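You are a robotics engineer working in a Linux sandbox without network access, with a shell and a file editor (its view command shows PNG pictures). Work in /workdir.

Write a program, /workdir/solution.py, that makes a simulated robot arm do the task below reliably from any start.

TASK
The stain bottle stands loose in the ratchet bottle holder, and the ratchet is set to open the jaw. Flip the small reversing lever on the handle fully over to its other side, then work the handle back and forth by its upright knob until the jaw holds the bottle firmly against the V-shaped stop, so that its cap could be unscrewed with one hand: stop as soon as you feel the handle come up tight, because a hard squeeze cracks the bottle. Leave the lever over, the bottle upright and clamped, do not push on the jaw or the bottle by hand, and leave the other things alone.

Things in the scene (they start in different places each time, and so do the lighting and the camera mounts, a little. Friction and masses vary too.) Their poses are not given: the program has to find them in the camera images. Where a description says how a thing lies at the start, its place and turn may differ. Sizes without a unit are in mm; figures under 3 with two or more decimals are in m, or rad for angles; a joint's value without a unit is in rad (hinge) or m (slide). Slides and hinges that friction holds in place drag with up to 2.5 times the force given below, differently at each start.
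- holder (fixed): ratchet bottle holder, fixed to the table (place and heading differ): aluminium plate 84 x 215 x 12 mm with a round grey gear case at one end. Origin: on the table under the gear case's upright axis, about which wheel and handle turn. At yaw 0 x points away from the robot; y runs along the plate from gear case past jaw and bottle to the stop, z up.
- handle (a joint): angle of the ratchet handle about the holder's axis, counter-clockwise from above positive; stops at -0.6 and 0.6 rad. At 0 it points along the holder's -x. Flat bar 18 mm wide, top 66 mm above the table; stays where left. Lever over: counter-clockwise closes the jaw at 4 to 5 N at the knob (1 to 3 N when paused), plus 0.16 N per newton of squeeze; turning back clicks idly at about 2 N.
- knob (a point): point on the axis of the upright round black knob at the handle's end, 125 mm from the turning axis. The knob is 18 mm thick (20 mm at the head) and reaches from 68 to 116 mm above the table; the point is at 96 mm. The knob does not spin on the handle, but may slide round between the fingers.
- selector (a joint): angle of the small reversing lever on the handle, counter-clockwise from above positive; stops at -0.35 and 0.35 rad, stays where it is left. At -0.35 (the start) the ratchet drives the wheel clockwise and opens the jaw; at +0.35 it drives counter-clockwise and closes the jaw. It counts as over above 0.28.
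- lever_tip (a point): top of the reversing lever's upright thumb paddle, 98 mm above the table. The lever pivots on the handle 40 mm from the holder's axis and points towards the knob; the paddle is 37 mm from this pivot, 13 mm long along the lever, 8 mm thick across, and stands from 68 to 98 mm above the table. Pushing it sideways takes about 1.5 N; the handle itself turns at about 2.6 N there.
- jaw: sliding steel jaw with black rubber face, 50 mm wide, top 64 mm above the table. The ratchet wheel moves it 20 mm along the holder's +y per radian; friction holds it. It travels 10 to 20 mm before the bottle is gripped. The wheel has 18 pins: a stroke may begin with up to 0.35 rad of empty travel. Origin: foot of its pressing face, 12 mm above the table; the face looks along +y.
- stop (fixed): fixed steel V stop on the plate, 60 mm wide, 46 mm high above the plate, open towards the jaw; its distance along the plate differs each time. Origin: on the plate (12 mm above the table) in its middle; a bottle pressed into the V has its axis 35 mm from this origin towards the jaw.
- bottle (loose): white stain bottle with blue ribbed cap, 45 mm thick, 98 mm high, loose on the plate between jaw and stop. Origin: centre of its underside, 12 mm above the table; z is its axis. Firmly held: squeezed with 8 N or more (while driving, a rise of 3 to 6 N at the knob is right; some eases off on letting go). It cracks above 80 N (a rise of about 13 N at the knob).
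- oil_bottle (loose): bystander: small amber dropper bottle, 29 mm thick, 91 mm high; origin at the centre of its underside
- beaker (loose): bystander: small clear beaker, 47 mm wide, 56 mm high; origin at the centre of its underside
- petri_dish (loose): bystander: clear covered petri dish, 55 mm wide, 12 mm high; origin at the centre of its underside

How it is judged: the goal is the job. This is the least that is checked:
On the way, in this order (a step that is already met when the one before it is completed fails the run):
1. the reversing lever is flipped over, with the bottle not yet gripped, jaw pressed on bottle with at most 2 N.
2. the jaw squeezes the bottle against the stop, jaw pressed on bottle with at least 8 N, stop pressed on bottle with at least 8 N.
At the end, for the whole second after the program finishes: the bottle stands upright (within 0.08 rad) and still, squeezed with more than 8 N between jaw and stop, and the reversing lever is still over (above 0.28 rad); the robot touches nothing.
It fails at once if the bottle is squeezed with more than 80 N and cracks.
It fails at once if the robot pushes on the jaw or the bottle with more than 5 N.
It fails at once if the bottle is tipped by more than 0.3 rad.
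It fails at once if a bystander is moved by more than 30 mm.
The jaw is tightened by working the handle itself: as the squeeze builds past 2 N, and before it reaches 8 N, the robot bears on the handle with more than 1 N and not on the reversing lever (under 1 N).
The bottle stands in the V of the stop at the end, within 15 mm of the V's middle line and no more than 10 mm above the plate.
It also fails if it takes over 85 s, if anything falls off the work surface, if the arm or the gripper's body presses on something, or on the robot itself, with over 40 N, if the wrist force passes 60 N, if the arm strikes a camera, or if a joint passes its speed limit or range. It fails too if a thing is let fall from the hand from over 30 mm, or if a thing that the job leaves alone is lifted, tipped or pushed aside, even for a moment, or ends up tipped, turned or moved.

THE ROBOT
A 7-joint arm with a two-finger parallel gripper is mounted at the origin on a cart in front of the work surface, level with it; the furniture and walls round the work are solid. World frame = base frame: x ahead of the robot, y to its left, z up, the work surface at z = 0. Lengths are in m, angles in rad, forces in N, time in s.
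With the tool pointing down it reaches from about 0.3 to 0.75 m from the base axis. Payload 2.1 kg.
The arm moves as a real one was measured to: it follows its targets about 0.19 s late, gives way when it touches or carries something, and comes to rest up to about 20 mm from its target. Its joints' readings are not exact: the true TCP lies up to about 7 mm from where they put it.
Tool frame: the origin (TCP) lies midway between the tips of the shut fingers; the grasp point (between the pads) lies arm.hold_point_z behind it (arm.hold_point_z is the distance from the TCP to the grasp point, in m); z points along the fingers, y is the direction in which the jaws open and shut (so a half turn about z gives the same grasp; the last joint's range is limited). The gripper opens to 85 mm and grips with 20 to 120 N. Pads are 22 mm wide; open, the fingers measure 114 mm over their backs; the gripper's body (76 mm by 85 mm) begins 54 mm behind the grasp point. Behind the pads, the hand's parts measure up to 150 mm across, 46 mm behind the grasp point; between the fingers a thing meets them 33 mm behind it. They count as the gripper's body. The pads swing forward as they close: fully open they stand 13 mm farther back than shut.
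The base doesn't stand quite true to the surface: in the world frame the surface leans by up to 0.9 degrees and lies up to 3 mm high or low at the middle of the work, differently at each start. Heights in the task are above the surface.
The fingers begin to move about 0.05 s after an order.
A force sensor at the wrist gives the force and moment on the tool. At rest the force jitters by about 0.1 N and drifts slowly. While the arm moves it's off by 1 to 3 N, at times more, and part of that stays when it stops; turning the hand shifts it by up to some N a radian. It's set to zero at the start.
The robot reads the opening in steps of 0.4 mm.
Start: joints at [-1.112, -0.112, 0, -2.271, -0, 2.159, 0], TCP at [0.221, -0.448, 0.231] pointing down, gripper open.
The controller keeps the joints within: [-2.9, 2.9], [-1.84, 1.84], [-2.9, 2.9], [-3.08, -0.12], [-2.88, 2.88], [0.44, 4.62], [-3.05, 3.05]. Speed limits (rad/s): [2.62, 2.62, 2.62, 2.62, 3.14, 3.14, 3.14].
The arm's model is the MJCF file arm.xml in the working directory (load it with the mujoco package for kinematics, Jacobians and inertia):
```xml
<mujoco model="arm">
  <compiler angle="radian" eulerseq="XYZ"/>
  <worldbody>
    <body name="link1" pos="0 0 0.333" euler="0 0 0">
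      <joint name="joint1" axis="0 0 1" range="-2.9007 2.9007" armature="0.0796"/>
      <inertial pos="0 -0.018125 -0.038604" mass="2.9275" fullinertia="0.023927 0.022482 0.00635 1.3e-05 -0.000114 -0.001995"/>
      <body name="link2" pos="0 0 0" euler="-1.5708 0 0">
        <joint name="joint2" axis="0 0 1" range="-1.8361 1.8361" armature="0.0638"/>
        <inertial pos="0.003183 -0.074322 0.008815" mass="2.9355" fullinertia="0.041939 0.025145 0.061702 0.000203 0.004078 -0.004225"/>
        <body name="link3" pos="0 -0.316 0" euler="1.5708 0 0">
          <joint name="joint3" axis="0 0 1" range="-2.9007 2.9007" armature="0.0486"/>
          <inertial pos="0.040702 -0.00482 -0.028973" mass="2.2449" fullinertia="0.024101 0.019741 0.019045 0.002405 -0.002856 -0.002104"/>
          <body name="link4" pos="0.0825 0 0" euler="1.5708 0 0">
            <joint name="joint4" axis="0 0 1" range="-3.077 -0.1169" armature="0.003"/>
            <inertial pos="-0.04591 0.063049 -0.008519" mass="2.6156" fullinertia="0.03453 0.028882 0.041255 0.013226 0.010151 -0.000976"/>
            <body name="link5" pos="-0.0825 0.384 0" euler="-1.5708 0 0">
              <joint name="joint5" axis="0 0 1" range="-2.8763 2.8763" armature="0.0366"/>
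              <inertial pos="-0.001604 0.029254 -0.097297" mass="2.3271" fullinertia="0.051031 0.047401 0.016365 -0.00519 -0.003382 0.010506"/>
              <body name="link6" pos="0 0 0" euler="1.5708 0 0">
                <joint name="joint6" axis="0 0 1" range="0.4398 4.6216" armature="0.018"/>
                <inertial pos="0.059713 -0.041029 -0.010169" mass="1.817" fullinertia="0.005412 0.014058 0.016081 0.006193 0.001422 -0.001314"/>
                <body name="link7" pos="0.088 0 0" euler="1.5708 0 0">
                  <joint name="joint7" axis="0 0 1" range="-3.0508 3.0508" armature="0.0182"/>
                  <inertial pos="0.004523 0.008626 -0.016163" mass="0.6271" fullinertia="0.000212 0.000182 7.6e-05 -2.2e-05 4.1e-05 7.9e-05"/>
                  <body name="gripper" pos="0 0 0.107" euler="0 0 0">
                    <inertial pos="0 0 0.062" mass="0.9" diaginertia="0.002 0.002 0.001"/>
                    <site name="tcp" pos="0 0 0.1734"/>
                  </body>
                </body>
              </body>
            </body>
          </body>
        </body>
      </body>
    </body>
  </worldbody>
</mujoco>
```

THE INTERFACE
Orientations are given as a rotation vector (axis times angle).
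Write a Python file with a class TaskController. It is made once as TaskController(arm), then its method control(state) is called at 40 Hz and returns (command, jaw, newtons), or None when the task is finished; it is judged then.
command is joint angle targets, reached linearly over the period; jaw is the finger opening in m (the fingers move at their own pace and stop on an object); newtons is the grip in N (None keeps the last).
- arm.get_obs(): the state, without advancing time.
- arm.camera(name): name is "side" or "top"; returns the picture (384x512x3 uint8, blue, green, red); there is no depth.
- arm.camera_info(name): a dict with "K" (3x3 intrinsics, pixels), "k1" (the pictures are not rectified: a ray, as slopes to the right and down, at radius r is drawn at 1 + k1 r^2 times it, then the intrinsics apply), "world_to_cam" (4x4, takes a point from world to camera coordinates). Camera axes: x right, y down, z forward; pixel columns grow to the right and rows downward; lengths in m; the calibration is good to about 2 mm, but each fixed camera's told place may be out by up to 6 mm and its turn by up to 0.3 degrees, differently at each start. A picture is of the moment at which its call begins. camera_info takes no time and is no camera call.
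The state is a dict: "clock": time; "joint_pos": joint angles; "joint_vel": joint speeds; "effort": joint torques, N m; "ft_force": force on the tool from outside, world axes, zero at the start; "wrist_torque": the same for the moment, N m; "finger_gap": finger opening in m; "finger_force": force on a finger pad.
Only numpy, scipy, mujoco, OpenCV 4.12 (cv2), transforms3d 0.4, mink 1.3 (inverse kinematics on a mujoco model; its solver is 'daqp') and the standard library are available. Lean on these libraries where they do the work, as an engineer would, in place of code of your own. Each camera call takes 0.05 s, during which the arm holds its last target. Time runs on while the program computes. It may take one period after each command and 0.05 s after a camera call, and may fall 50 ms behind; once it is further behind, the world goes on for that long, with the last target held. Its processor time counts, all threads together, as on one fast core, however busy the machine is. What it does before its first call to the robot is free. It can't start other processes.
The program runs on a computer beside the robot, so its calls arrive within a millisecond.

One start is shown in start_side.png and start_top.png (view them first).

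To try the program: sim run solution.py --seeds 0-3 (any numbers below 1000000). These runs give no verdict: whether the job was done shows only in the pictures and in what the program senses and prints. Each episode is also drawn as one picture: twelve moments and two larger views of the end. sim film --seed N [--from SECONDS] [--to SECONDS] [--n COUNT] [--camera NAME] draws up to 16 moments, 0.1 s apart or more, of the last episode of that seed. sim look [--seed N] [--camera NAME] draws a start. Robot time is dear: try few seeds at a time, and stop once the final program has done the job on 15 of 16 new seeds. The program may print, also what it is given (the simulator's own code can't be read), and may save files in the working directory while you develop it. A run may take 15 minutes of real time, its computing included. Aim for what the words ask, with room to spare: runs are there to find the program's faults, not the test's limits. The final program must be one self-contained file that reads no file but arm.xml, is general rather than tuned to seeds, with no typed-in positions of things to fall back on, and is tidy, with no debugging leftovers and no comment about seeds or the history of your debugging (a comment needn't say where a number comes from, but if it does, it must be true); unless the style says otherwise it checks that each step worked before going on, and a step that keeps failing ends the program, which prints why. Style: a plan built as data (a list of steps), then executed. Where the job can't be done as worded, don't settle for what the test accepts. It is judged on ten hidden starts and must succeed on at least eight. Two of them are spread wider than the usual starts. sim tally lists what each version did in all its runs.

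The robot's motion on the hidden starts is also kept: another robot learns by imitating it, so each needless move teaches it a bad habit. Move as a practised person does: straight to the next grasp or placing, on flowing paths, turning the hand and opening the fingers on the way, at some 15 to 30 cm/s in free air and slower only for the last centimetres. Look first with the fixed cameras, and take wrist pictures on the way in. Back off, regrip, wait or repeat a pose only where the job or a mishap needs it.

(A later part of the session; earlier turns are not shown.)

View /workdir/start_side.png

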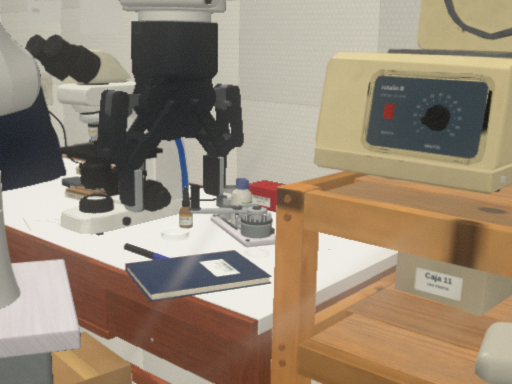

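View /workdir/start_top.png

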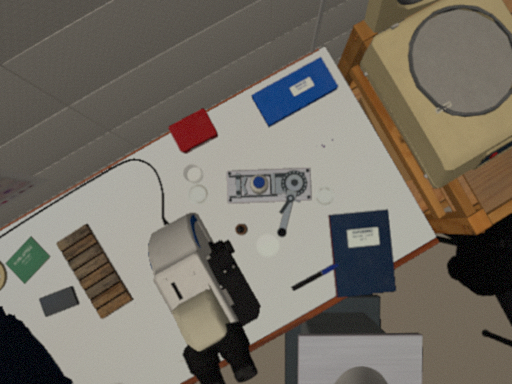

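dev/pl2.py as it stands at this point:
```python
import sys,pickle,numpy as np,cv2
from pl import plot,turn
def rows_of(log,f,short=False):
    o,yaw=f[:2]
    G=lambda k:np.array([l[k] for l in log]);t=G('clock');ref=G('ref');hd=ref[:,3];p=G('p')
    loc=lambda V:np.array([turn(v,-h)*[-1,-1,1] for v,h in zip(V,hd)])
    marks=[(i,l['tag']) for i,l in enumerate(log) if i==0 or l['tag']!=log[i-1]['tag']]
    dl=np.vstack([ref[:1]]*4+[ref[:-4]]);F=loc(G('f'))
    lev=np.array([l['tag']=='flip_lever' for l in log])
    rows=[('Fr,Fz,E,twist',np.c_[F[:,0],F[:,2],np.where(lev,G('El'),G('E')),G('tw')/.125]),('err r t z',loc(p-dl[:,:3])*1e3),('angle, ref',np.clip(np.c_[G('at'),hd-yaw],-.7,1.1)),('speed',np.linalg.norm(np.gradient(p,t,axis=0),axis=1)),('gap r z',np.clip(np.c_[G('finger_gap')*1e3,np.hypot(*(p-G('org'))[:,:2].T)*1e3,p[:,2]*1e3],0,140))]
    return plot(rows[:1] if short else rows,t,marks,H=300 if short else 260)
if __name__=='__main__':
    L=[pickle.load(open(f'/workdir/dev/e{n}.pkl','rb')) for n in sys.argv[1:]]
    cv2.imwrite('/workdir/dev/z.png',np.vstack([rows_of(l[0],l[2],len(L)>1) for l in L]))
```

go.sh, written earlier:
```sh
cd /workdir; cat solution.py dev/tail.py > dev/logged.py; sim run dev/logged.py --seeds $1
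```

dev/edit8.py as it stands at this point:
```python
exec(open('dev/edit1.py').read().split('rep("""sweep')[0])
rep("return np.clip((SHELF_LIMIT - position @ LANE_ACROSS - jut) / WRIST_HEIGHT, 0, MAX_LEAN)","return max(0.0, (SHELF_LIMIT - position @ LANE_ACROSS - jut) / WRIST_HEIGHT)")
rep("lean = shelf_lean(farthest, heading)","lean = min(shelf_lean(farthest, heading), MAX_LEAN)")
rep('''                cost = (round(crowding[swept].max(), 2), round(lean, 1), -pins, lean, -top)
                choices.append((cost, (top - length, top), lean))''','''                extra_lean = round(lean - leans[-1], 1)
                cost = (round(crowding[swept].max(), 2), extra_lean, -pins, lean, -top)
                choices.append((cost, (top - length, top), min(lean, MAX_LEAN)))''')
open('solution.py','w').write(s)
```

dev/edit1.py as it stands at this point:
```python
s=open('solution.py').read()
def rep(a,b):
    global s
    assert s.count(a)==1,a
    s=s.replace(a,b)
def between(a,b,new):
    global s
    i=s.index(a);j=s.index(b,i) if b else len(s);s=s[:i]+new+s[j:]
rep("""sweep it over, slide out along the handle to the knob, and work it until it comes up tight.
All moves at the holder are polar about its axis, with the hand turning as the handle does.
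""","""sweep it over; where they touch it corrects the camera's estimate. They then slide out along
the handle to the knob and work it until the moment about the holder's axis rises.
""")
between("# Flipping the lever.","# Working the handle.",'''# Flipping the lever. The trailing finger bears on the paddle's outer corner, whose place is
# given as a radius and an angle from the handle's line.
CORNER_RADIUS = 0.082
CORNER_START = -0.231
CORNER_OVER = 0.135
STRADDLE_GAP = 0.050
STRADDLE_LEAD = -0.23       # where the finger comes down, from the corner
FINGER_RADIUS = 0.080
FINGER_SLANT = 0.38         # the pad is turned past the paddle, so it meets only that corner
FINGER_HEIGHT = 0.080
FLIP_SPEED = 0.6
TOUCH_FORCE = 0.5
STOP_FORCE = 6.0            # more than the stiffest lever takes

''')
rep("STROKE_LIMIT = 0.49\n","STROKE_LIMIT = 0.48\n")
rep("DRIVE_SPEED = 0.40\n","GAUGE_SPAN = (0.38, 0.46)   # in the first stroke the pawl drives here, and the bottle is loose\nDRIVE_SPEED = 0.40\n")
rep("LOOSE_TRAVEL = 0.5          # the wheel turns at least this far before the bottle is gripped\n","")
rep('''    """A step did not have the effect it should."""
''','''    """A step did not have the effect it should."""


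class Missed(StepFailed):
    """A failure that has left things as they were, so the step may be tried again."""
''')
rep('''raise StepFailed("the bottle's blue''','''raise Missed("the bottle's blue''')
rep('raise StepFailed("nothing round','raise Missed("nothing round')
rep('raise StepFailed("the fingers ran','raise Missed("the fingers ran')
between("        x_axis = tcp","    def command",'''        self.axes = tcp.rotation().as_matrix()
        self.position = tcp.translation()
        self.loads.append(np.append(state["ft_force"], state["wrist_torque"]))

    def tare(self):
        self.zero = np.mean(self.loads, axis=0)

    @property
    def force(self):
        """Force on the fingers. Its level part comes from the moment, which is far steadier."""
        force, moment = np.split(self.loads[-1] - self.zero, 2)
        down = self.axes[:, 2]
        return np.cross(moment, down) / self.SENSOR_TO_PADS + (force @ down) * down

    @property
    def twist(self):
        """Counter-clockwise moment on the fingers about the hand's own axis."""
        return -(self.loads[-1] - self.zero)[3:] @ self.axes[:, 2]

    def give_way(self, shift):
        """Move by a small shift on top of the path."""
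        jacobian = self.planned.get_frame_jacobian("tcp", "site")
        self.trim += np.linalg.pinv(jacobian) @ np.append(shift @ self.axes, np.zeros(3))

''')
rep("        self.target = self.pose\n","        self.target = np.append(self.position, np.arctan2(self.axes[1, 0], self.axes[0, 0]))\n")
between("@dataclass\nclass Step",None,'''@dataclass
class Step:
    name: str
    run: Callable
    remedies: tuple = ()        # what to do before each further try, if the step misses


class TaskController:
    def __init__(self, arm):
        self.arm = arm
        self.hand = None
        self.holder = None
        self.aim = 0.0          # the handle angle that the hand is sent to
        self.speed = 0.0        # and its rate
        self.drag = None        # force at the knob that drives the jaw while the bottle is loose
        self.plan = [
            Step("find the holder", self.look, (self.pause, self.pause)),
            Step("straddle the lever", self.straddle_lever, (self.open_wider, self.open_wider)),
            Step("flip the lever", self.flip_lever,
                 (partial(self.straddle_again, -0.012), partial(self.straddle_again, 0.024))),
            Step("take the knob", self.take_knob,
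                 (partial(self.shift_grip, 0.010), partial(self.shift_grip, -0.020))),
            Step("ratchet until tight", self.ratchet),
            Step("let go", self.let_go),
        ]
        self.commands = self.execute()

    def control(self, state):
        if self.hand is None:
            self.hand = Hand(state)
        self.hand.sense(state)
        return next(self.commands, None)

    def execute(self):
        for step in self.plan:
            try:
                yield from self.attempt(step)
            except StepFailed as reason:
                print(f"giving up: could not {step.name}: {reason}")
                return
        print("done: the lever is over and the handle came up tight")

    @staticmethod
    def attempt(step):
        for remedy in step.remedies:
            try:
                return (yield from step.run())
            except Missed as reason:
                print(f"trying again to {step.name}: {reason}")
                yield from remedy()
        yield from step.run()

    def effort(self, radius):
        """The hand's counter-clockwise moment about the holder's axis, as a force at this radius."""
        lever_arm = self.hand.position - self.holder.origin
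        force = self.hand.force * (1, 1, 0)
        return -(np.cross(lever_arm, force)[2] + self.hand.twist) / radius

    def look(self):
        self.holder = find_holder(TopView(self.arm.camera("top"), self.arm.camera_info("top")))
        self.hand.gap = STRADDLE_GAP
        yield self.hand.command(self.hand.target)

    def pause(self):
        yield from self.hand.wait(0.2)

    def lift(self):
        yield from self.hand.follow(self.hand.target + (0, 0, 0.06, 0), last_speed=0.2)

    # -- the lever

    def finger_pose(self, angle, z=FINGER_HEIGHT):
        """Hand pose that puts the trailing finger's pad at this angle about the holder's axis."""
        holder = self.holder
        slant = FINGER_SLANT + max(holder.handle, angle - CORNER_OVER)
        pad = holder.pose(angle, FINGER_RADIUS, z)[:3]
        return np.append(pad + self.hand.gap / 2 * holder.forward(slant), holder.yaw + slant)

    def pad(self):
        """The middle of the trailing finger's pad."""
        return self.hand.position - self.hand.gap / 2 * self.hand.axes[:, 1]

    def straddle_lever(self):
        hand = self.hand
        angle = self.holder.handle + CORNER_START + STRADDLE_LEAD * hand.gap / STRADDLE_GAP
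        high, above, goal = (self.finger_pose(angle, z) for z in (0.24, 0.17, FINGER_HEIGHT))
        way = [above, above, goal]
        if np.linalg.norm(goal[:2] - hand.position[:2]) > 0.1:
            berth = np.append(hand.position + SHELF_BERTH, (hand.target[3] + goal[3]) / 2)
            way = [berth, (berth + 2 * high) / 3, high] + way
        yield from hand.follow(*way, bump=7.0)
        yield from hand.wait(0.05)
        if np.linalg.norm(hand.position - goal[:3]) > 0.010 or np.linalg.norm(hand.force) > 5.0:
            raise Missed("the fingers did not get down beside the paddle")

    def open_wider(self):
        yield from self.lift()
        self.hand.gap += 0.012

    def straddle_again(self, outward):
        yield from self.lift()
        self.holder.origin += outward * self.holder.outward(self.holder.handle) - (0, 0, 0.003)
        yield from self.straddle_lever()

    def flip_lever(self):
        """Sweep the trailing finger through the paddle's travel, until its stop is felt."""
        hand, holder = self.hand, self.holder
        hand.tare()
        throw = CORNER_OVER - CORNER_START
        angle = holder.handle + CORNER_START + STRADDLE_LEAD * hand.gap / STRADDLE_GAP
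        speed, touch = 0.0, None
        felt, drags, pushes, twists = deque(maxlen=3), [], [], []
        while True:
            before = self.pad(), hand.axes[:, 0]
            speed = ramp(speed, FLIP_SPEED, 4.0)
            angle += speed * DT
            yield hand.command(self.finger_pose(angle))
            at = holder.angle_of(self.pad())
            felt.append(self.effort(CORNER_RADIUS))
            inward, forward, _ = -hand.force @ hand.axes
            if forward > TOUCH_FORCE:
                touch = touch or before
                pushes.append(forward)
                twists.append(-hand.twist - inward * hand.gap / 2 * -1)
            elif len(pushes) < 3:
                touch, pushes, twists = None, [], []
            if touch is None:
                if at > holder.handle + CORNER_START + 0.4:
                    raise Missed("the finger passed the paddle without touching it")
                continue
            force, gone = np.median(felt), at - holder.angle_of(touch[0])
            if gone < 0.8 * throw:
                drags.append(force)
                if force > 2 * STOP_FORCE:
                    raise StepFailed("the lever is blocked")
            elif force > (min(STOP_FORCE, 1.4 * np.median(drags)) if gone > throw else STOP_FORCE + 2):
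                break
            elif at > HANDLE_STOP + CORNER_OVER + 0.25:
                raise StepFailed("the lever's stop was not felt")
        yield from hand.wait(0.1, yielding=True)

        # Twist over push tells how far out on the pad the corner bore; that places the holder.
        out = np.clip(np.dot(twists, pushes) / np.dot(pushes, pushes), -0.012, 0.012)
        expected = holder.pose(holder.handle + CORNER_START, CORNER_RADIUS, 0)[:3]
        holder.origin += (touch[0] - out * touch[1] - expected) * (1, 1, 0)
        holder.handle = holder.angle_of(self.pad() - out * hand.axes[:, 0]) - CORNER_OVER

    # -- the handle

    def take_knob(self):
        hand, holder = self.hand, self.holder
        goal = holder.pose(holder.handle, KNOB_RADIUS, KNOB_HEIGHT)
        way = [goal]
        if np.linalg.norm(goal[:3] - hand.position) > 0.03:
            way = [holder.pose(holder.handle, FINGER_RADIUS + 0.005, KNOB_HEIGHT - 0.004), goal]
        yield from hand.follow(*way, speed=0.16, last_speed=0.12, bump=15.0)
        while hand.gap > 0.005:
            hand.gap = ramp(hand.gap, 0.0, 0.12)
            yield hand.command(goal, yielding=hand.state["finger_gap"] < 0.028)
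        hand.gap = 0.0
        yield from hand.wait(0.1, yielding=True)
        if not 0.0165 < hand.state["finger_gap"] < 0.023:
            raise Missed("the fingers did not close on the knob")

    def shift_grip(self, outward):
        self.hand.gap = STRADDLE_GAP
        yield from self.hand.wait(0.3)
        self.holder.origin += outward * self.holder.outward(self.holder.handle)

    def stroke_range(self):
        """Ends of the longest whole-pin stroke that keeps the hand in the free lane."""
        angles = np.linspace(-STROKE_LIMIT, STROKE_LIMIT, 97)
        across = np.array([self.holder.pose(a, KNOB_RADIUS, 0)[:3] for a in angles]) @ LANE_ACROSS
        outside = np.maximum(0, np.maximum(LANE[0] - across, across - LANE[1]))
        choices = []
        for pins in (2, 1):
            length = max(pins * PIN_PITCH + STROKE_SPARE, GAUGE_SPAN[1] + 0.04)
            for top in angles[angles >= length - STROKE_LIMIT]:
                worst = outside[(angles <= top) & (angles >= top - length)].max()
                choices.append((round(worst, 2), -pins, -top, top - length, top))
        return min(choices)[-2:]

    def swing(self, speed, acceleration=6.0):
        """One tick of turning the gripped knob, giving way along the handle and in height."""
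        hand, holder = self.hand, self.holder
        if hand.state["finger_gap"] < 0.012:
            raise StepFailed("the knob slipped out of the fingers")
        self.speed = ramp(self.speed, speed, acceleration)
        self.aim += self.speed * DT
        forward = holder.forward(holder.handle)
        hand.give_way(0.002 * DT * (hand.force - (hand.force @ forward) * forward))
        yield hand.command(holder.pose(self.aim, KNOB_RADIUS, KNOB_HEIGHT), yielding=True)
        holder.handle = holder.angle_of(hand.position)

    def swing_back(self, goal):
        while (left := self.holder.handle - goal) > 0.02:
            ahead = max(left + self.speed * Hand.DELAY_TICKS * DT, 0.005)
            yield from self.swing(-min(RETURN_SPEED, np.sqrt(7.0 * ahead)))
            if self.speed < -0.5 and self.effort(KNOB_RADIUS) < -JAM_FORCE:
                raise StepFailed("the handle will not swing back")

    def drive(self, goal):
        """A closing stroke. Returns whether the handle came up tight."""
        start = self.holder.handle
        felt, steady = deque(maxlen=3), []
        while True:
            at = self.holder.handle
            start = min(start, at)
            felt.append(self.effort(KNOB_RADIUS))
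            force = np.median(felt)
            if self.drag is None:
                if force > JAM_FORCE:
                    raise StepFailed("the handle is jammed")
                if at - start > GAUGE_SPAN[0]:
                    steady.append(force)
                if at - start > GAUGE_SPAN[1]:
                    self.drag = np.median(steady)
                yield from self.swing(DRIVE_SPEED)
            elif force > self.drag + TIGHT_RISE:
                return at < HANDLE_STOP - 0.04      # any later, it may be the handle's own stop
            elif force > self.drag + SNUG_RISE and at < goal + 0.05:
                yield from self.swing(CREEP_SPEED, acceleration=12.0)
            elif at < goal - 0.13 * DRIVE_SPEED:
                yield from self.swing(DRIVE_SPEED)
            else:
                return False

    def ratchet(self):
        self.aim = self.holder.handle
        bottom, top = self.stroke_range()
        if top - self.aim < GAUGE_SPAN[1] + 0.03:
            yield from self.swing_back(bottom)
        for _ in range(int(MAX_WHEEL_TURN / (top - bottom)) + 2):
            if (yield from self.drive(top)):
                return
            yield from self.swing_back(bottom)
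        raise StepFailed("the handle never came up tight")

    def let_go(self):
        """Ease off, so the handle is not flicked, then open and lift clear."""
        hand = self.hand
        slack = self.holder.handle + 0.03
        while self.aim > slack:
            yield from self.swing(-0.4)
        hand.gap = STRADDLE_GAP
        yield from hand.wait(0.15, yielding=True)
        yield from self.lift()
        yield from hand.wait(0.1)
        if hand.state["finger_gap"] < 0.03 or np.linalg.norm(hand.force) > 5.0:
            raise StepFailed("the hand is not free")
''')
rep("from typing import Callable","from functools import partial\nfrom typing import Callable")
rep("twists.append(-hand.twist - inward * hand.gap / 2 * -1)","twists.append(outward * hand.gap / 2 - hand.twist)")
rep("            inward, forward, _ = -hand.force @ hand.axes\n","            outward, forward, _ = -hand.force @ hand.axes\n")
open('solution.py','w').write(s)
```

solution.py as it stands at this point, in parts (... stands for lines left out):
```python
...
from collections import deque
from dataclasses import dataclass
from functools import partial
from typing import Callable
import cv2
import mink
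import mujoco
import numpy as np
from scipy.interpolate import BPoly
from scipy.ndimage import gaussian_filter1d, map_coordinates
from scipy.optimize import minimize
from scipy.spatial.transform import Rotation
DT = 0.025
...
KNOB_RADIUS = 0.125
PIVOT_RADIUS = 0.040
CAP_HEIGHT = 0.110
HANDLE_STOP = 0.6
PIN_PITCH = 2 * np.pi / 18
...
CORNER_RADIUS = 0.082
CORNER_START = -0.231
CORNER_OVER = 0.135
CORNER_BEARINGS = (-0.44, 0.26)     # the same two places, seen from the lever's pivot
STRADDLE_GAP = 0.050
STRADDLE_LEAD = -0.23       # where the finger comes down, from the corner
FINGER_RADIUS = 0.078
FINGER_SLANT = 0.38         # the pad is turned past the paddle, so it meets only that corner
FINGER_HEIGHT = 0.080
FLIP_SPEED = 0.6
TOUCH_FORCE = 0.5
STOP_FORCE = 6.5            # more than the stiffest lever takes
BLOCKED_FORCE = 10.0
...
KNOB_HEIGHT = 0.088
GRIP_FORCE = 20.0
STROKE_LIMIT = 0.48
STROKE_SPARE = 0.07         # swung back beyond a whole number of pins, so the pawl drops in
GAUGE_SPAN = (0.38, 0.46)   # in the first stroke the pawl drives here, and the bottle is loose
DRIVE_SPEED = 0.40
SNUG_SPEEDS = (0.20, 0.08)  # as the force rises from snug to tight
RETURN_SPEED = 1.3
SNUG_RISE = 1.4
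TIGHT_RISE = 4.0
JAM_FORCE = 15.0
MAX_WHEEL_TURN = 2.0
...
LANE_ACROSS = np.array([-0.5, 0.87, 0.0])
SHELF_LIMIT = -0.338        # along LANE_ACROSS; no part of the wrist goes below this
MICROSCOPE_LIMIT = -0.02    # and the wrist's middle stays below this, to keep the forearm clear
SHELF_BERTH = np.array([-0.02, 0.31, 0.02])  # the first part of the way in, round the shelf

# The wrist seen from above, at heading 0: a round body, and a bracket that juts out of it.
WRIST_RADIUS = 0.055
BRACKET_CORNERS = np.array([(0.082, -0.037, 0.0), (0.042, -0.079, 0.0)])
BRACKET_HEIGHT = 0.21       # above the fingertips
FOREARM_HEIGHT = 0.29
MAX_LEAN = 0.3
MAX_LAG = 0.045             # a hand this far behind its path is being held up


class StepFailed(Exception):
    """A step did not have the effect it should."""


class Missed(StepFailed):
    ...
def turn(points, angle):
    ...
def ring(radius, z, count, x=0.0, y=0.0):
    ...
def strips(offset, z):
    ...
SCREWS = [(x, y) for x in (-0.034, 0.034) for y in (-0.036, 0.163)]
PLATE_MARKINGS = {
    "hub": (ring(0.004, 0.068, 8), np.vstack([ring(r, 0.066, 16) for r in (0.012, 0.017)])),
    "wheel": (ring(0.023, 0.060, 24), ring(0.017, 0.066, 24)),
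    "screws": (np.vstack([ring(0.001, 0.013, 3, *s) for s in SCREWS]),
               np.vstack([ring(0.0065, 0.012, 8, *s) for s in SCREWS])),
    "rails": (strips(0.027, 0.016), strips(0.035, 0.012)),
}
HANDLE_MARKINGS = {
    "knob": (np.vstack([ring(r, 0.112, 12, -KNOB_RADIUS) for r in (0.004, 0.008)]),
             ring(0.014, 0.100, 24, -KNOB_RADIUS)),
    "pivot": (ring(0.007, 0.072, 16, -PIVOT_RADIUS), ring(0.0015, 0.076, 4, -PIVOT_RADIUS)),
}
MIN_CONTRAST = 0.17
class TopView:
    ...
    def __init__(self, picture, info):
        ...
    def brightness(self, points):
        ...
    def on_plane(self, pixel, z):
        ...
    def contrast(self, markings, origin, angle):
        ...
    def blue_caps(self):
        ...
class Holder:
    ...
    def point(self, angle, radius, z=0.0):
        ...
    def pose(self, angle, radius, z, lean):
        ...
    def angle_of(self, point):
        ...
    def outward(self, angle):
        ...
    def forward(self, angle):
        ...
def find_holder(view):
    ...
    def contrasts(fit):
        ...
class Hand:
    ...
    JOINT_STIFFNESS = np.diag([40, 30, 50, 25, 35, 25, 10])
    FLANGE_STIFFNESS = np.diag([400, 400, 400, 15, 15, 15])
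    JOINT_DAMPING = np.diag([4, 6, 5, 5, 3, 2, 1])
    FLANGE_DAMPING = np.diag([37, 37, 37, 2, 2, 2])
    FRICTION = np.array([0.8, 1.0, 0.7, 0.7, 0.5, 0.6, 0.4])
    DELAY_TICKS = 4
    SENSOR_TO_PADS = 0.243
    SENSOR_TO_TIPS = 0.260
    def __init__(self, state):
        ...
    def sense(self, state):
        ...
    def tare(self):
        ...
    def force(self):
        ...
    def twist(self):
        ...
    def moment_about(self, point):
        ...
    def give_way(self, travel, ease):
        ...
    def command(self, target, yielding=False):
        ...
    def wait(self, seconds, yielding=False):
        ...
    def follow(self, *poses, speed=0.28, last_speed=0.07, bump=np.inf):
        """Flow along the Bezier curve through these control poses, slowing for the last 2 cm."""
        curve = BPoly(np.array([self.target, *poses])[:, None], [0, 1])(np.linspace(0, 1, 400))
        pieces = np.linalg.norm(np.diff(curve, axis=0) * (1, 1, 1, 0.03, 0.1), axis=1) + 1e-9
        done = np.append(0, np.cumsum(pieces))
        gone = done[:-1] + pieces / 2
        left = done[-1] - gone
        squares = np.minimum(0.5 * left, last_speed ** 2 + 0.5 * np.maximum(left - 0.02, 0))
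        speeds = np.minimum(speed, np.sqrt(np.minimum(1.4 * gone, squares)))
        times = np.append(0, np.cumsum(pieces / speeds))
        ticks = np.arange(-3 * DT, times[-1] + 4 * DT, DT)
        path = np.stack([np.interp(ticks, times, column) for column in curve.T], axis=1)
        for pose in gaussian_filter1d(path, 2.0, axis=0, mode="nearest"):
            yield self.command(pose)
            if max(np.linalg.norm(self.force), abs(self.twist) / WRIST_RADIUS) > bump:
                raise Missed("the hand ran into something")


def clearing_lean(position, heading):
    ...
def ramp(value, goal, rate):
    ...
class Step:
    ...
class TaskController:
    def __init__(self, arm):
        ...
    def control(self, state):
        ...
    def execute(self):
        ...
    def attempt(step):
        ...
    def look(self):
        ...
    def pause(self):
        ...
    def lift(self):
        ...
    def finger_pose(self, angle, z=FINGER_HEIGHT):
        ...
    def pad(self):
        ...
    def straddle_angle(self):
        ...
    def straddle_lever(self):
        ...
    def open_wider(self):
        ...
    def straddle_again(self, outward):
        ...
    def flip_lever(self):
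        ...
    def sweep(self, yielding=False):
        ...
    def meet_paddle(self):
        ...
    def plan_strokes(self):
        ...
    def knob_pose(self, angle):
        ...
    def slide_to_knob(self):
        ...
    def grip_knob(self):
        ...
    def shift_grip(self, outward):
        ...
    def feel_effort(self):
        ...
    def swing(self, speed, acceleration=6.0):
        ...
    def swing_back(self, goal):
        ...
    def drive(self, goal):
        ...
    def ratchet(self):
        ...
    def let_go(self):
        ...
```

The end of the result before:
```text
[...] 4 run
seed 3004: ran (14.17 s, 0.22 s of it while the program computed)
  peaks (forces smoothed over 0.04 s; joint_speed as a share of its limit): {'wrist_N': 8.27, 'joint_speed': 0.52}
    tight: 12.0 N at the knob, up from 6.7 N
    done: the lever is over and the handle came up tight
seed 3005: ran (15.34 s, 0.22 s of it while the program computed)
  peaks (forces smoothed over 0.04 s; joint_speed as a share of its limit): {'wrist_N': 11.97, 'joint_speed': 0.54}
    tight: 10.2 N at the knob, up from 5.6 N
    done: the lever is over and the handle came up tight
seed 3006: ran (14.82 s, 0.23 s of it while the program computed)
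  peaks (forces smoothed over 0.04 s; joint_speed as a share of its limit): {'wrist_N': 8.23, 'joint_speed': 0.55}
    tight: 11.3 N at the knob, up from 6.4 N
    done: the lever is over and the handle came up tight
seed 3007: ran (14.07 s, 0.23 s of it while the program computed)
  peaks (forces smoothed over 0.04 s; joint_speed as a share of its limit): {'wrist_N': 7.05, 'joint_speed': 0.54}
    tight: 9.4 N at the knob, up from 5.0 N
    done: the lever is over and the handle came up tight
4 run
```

```bash
cd /workdir; for r in 3008-3011 3012-3015; do sim run solution.py --seeds $r | grep -v -e drawn -e printed; done; python - <<'E'
import cv2,glob,numpy as np
T=[];S=[]
for s in range(3000,3016):
    im=cv2.imread(glob.glob(f'pics/film_*_{s}.png')[0])
    t=cv2.resize(im[790:990,230:450],None,fx=2.2,fy=2.2,interpolation=cv2.INTER_CUBIC);cv2.putText(t,str(s),(5,20),0,.7,(0,0,255),2);T.append(t)
    t=cv2.resize(im[830:980,810:1050],None,fx=2,fy=2,interpolation=cv2.INTER_CUBIC);cv2.putText(t,str(s),(5,20),0,.7,(0,0,255),2);S.append(t)
for n,X in(('z',T),('z2',S)):cv2.imwrite(f'dev/{n}.png',np.vstack([np.hstack(X[i:i+4]) for i in range(0,16,4)]))
E
sim tally | tail -5
```

View /workdir/dev/z.png

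View /workdir/dev/z2.png

```text
seed 3008: ran (16.81 s, 0.23 s of it while the program computed)
  peaks (forces smoothed over 0.04 s; joint_speed as a share of its limit): {'wrist_N': 8.95, 'joint_speed': 0.54}
    tight: 10.2 N at the knob, up from 5.2 N
    done: the lever is over and the handle came up tight
seed 3009: ran (13.87 s, 0.23 s of it while the program computed)
  peaks (forces smoothed over 0.04 s; joint_speed as a share of its limit): {'wrist_N': 9.68, 'joint_speed': 0.62}
    tight: 10.2 N at the knob, up from 5.3 N
    done: the lever is over and the handle came up tight
seed 3010: ran (14.67 s, 0.23 s of it while the program computed)
  peaks (forces smoothed over 0.04 s; joint_speed as a share of its limit): {'wrist_N': 8.19, 'joint_speed': 0.61}
    tight: 11.0 N at the knob, up from 6.6 N
    done: the lever is over and the handle came up tight
seed 3011: ran (14.73 s, 0.21 s of it while the program computed)
  peaks (forces smoothed over 0.04 s; joint_speed as a share of its limit): {'wrist_N': 6.84, 'joint_speed': 0.58}
    tight: 8.9 N at the knob, up from 4.7 N
    done: the lever is over and the handle came up tight
4 run
seed 3012: ran (13.31 s, 0.23 s of it while the program computed)
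  peaks (forces smoothed over 0.04 s; joint_speed as a share of its limit): {'wrist_N': 8.06, 'joint_speed': 0.53}
    tight: 11.2 N at the knob, up from 6.5 N
    done: the lever is over and the handle came up tight
seed 3013: ran (15.95 s, 0.23 s of it while the program computed)
  peaks (forces smoothed over 0.04 s; joint_speed as a share of its limit): {'wrist_N': 7.98, 'joint_speed': 0.53}
    tight: 11.5 N at the knob, up from 7.0 N
    done: the lever is over and the handle came up tight
seed 3014: ran (14.83 s, 0.23 s of it while the program computed)
  peaks (forces smoothed over 0.04 s; joint_speed as a share of its limit): {'wrist_N': 9.1, 'joint_speed': 0.6}
    tight: 10.8 N at the knob, up from 6.5 N
    done: the lever is over and the handle came up tight
seed 3015: ran (9.09 s, 0.22 s of it while the program computed)
  peaks (forces smoothed over 0.04 s; joint_speed as a share of its limit): {'wrist_N': 10.07, 'joint_speed': 0.37}
    giving up: could not slide out to the knob: the hand ran into something
4 run
version 14, dev/logged.py: 1 runs, on seeds 1001; peak wrist force 8 N, highest fall 0 mm, largest shift of a thing to be left alone 0 mm
version 15, dev/logged.py: 4 runs, on seeds 2011,2029,2032-2033; peak wrist force 9 N, highest fall 0 mm, largest shift of a thing to be left alone 0 mm
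version 16, dev/logged.py: 2 runs, on seeds 2033,2047; peak wrist force 9 N, highest fall 0 mm, largest shift of a thing to be left alone 0 mm
version 17, dev/logged.py: 3 runs, on seeds 1001,2011,2033; peak wrist force 8 N, highest fall 0 mm, largest shift of a thing to be left alone 0 mm
version 18, solution.py as it stands: 16 runs, on seeds 3000-3015; peak wrist force 12 N, highest fall 0 mm, largest shift of a thing to be left alone 0 mm
```

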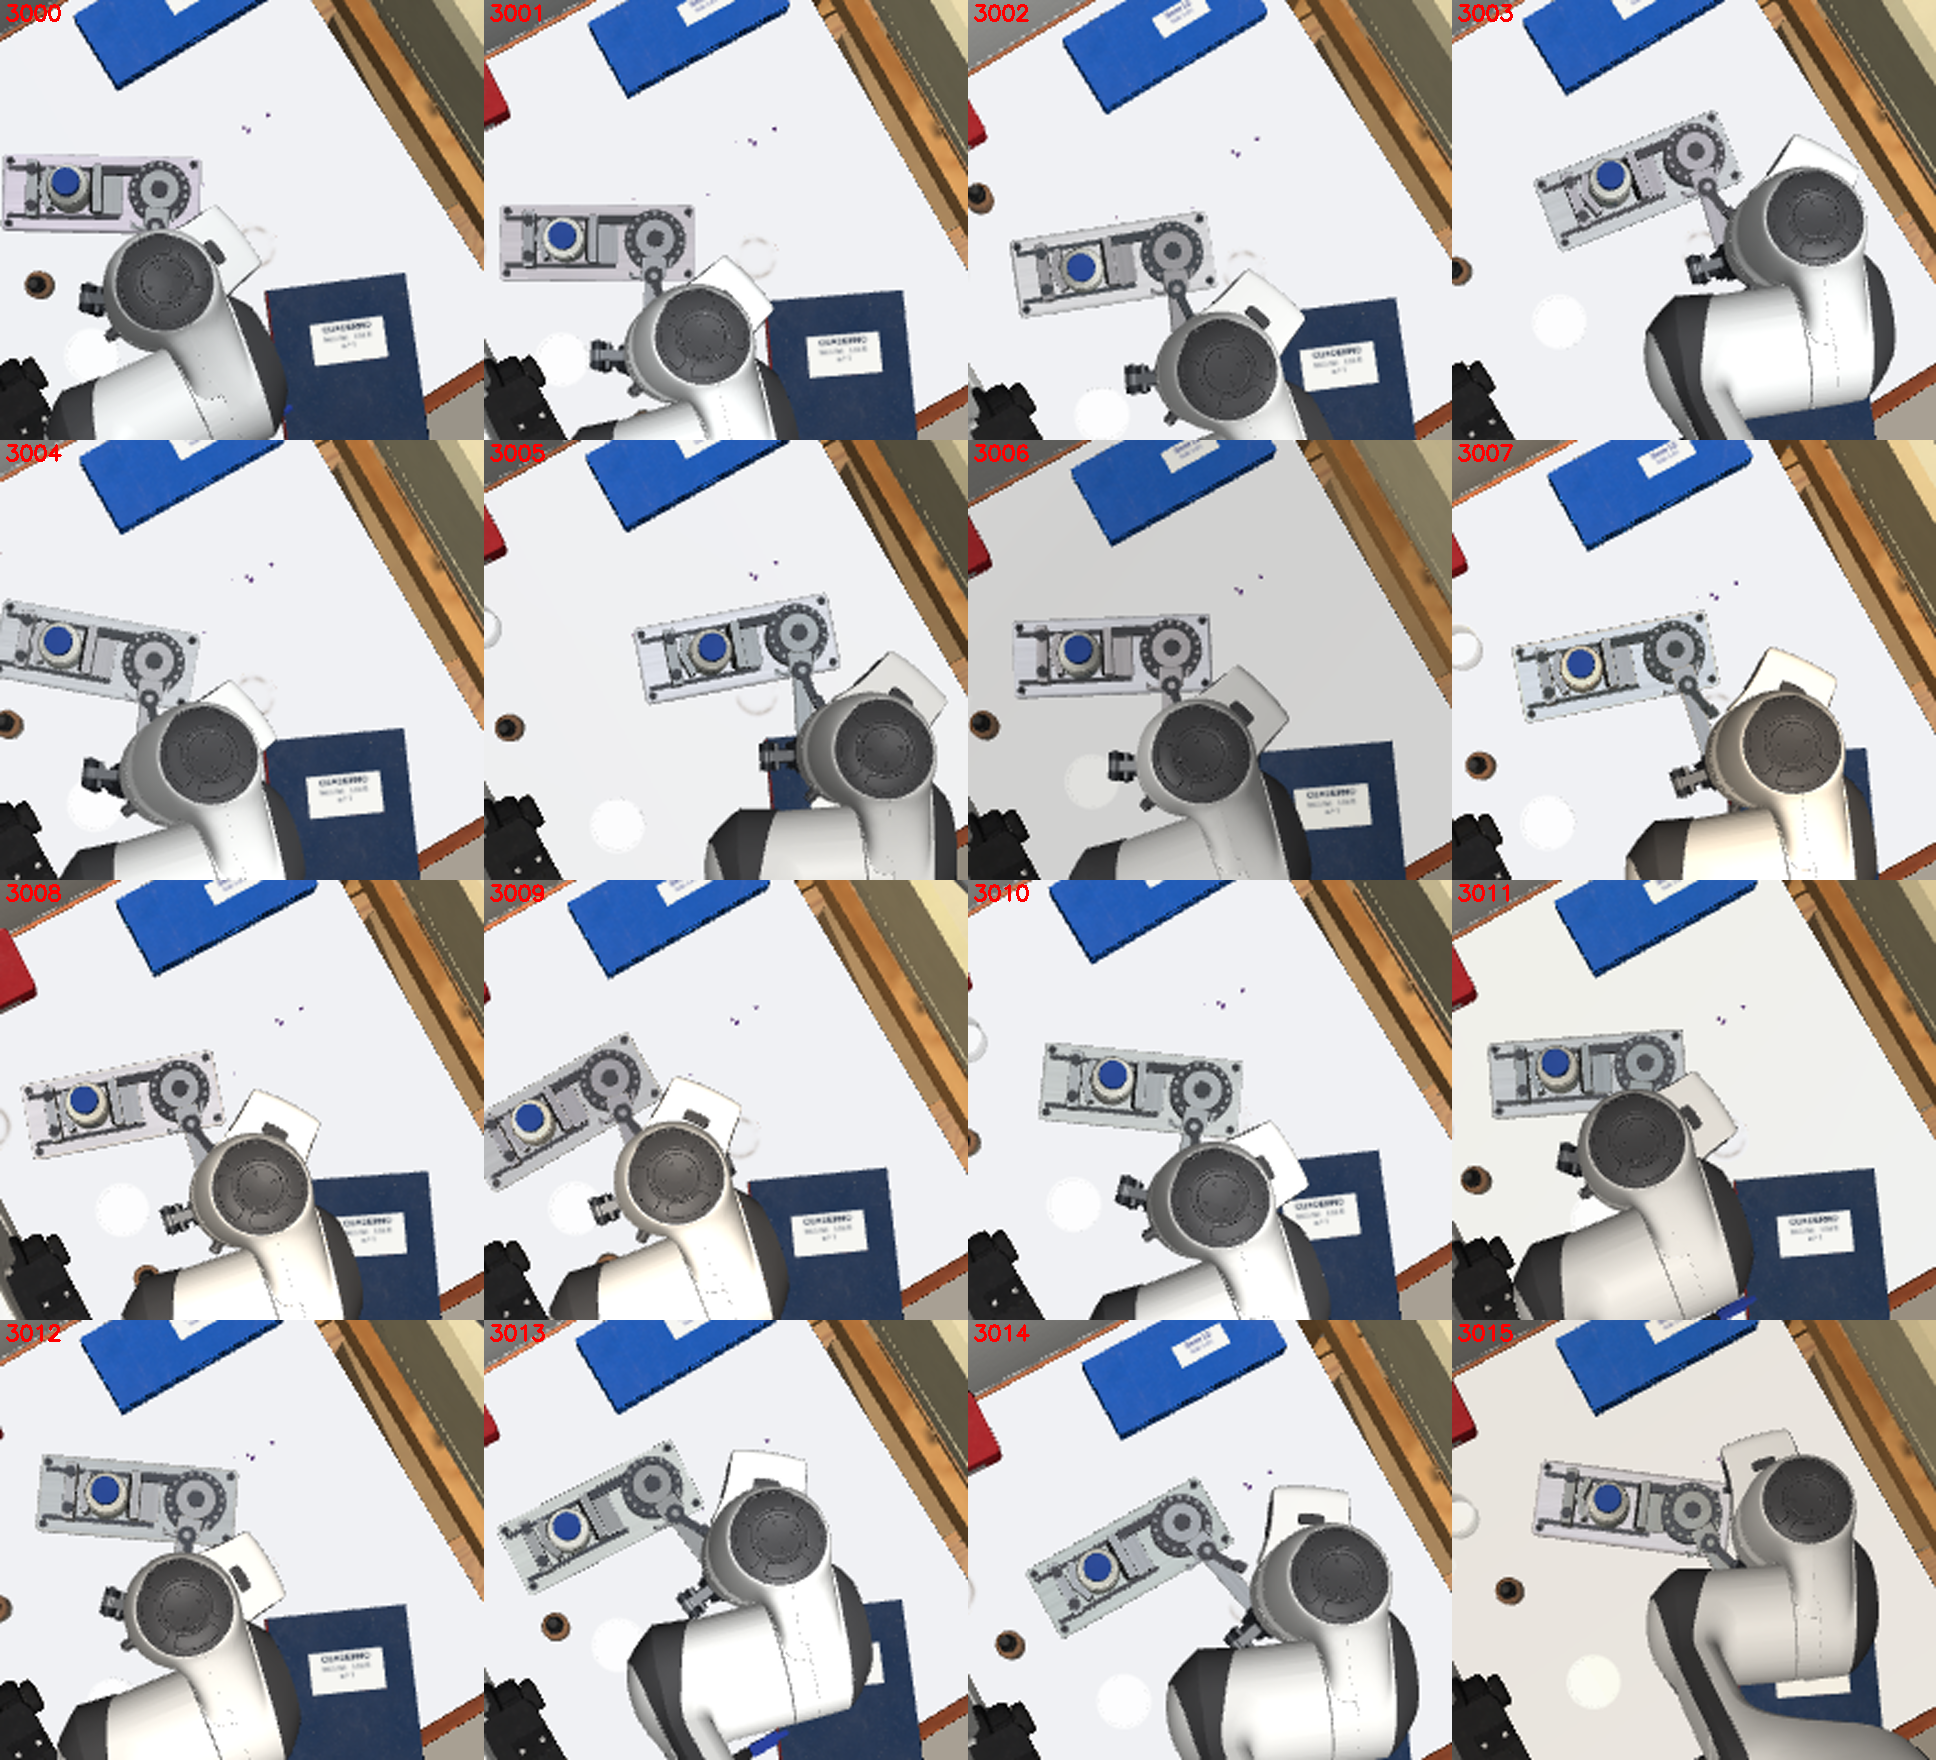

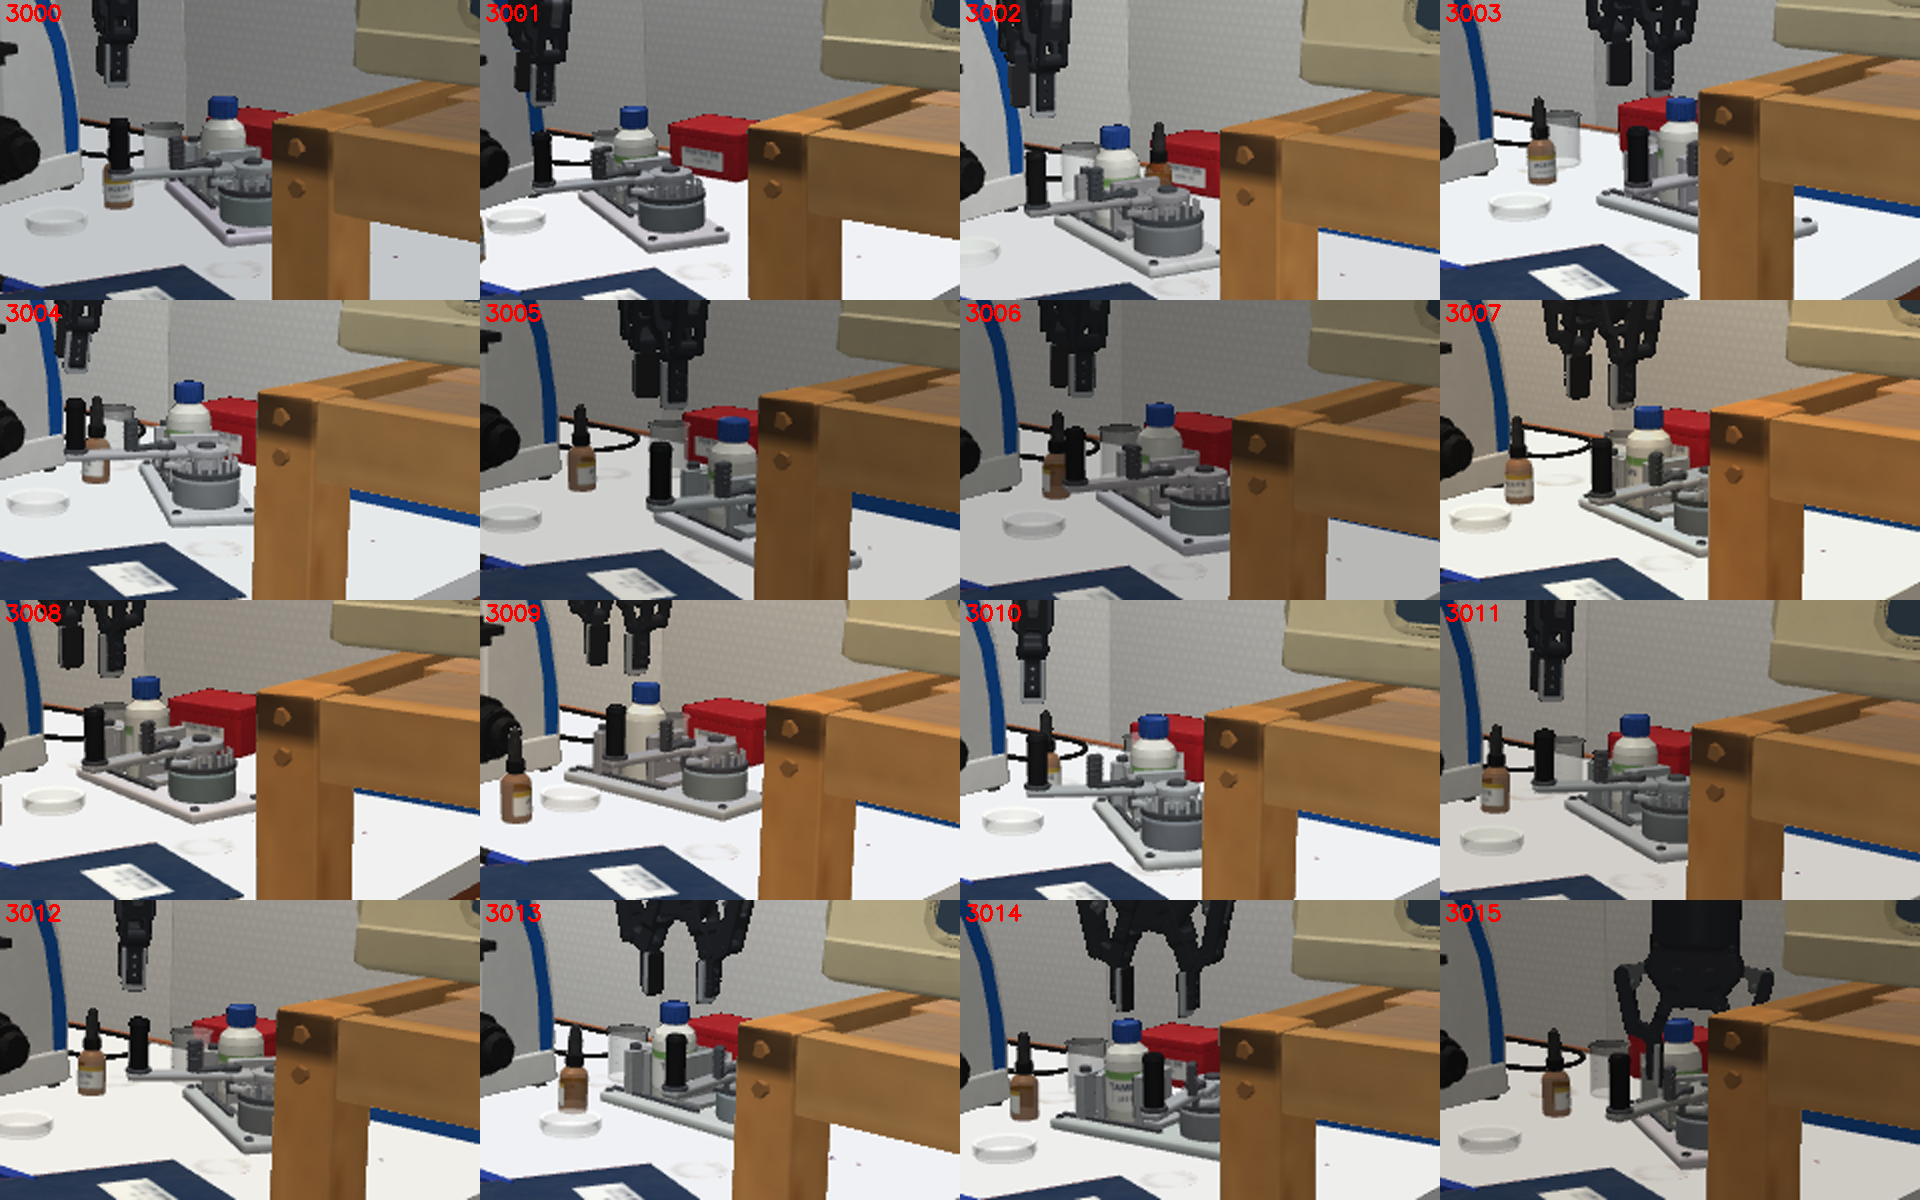

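```bash
cd /workdir; cat > dev/edit11.py <<'E'
exec(open('dev/edit1.py').read().split('rep("""sweep')[0])
rep('''        for pose in gaussian_filter1d(path, 2.0, axis=0, mode="nearest"):
            yield self.command(pose)
            if max(np.linalg.norm(self.force), abs(self.twist) / WRIST_RADIUS) > bump:
                raise Missed("the hand ran into something")''','''        lightest = np.inf       # a load left over from the last push is no bump
        for pose in gaussian_filter1d(path, 2.0, axis=0, mode="nearest"):
            yield self.command(pose)
            load = max(np.linalg.norm(self.force), abs(self.twist) / WRIST_RADIUS)
            lightest = min(lightest, load)
            if load > lightest + bump:
                raise Missed("the hand ran into something")''')
rep("MAX_LEAN = 0.3\nMAX_LAG","MAX_LEAN = 0.3\n\nMAX_LAG")
open('solution.py','w').write(s)
E
python dev/edit11.py; sh dev/go.sh 3015; n=$(ls -t dev/e*.pkl | head -1 | sed 's/dev\/e//;s/.pkl//'); cd dev; python pl2.py $n
```

View /workdir/dev/z.png

```text
seed 3015: ran (16.69 s, 0.22 s of it while the program computed)
  peaks (forces smoothed over 0.04 s; joint_speed as a share of its limit): {'wrist_N': 10.07, 'joint_speed': 0.65}
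  printed:
    tight: 9.6 N at the knob, up from 5.1 N
    done: the lever is over and the handle came up tight
    log 564_138 holder [0.564 0.139 0.   ] [-0.11 -0.26] shift out/fwd [-11.4   1.7]
     lever median 3.3 max 11.1; handle moved 0.848; knob first touch at gap 21.1 E 0.0; lean 0.00; drag 5.1 peak rise 4.8; angles -0.30..0.60 end -0.19; |Fz|max 5.8; gap 17.7; strokes 2
seed 3015 drawn, picture: /workdir/pics/film_67_3015.png
1 run
```

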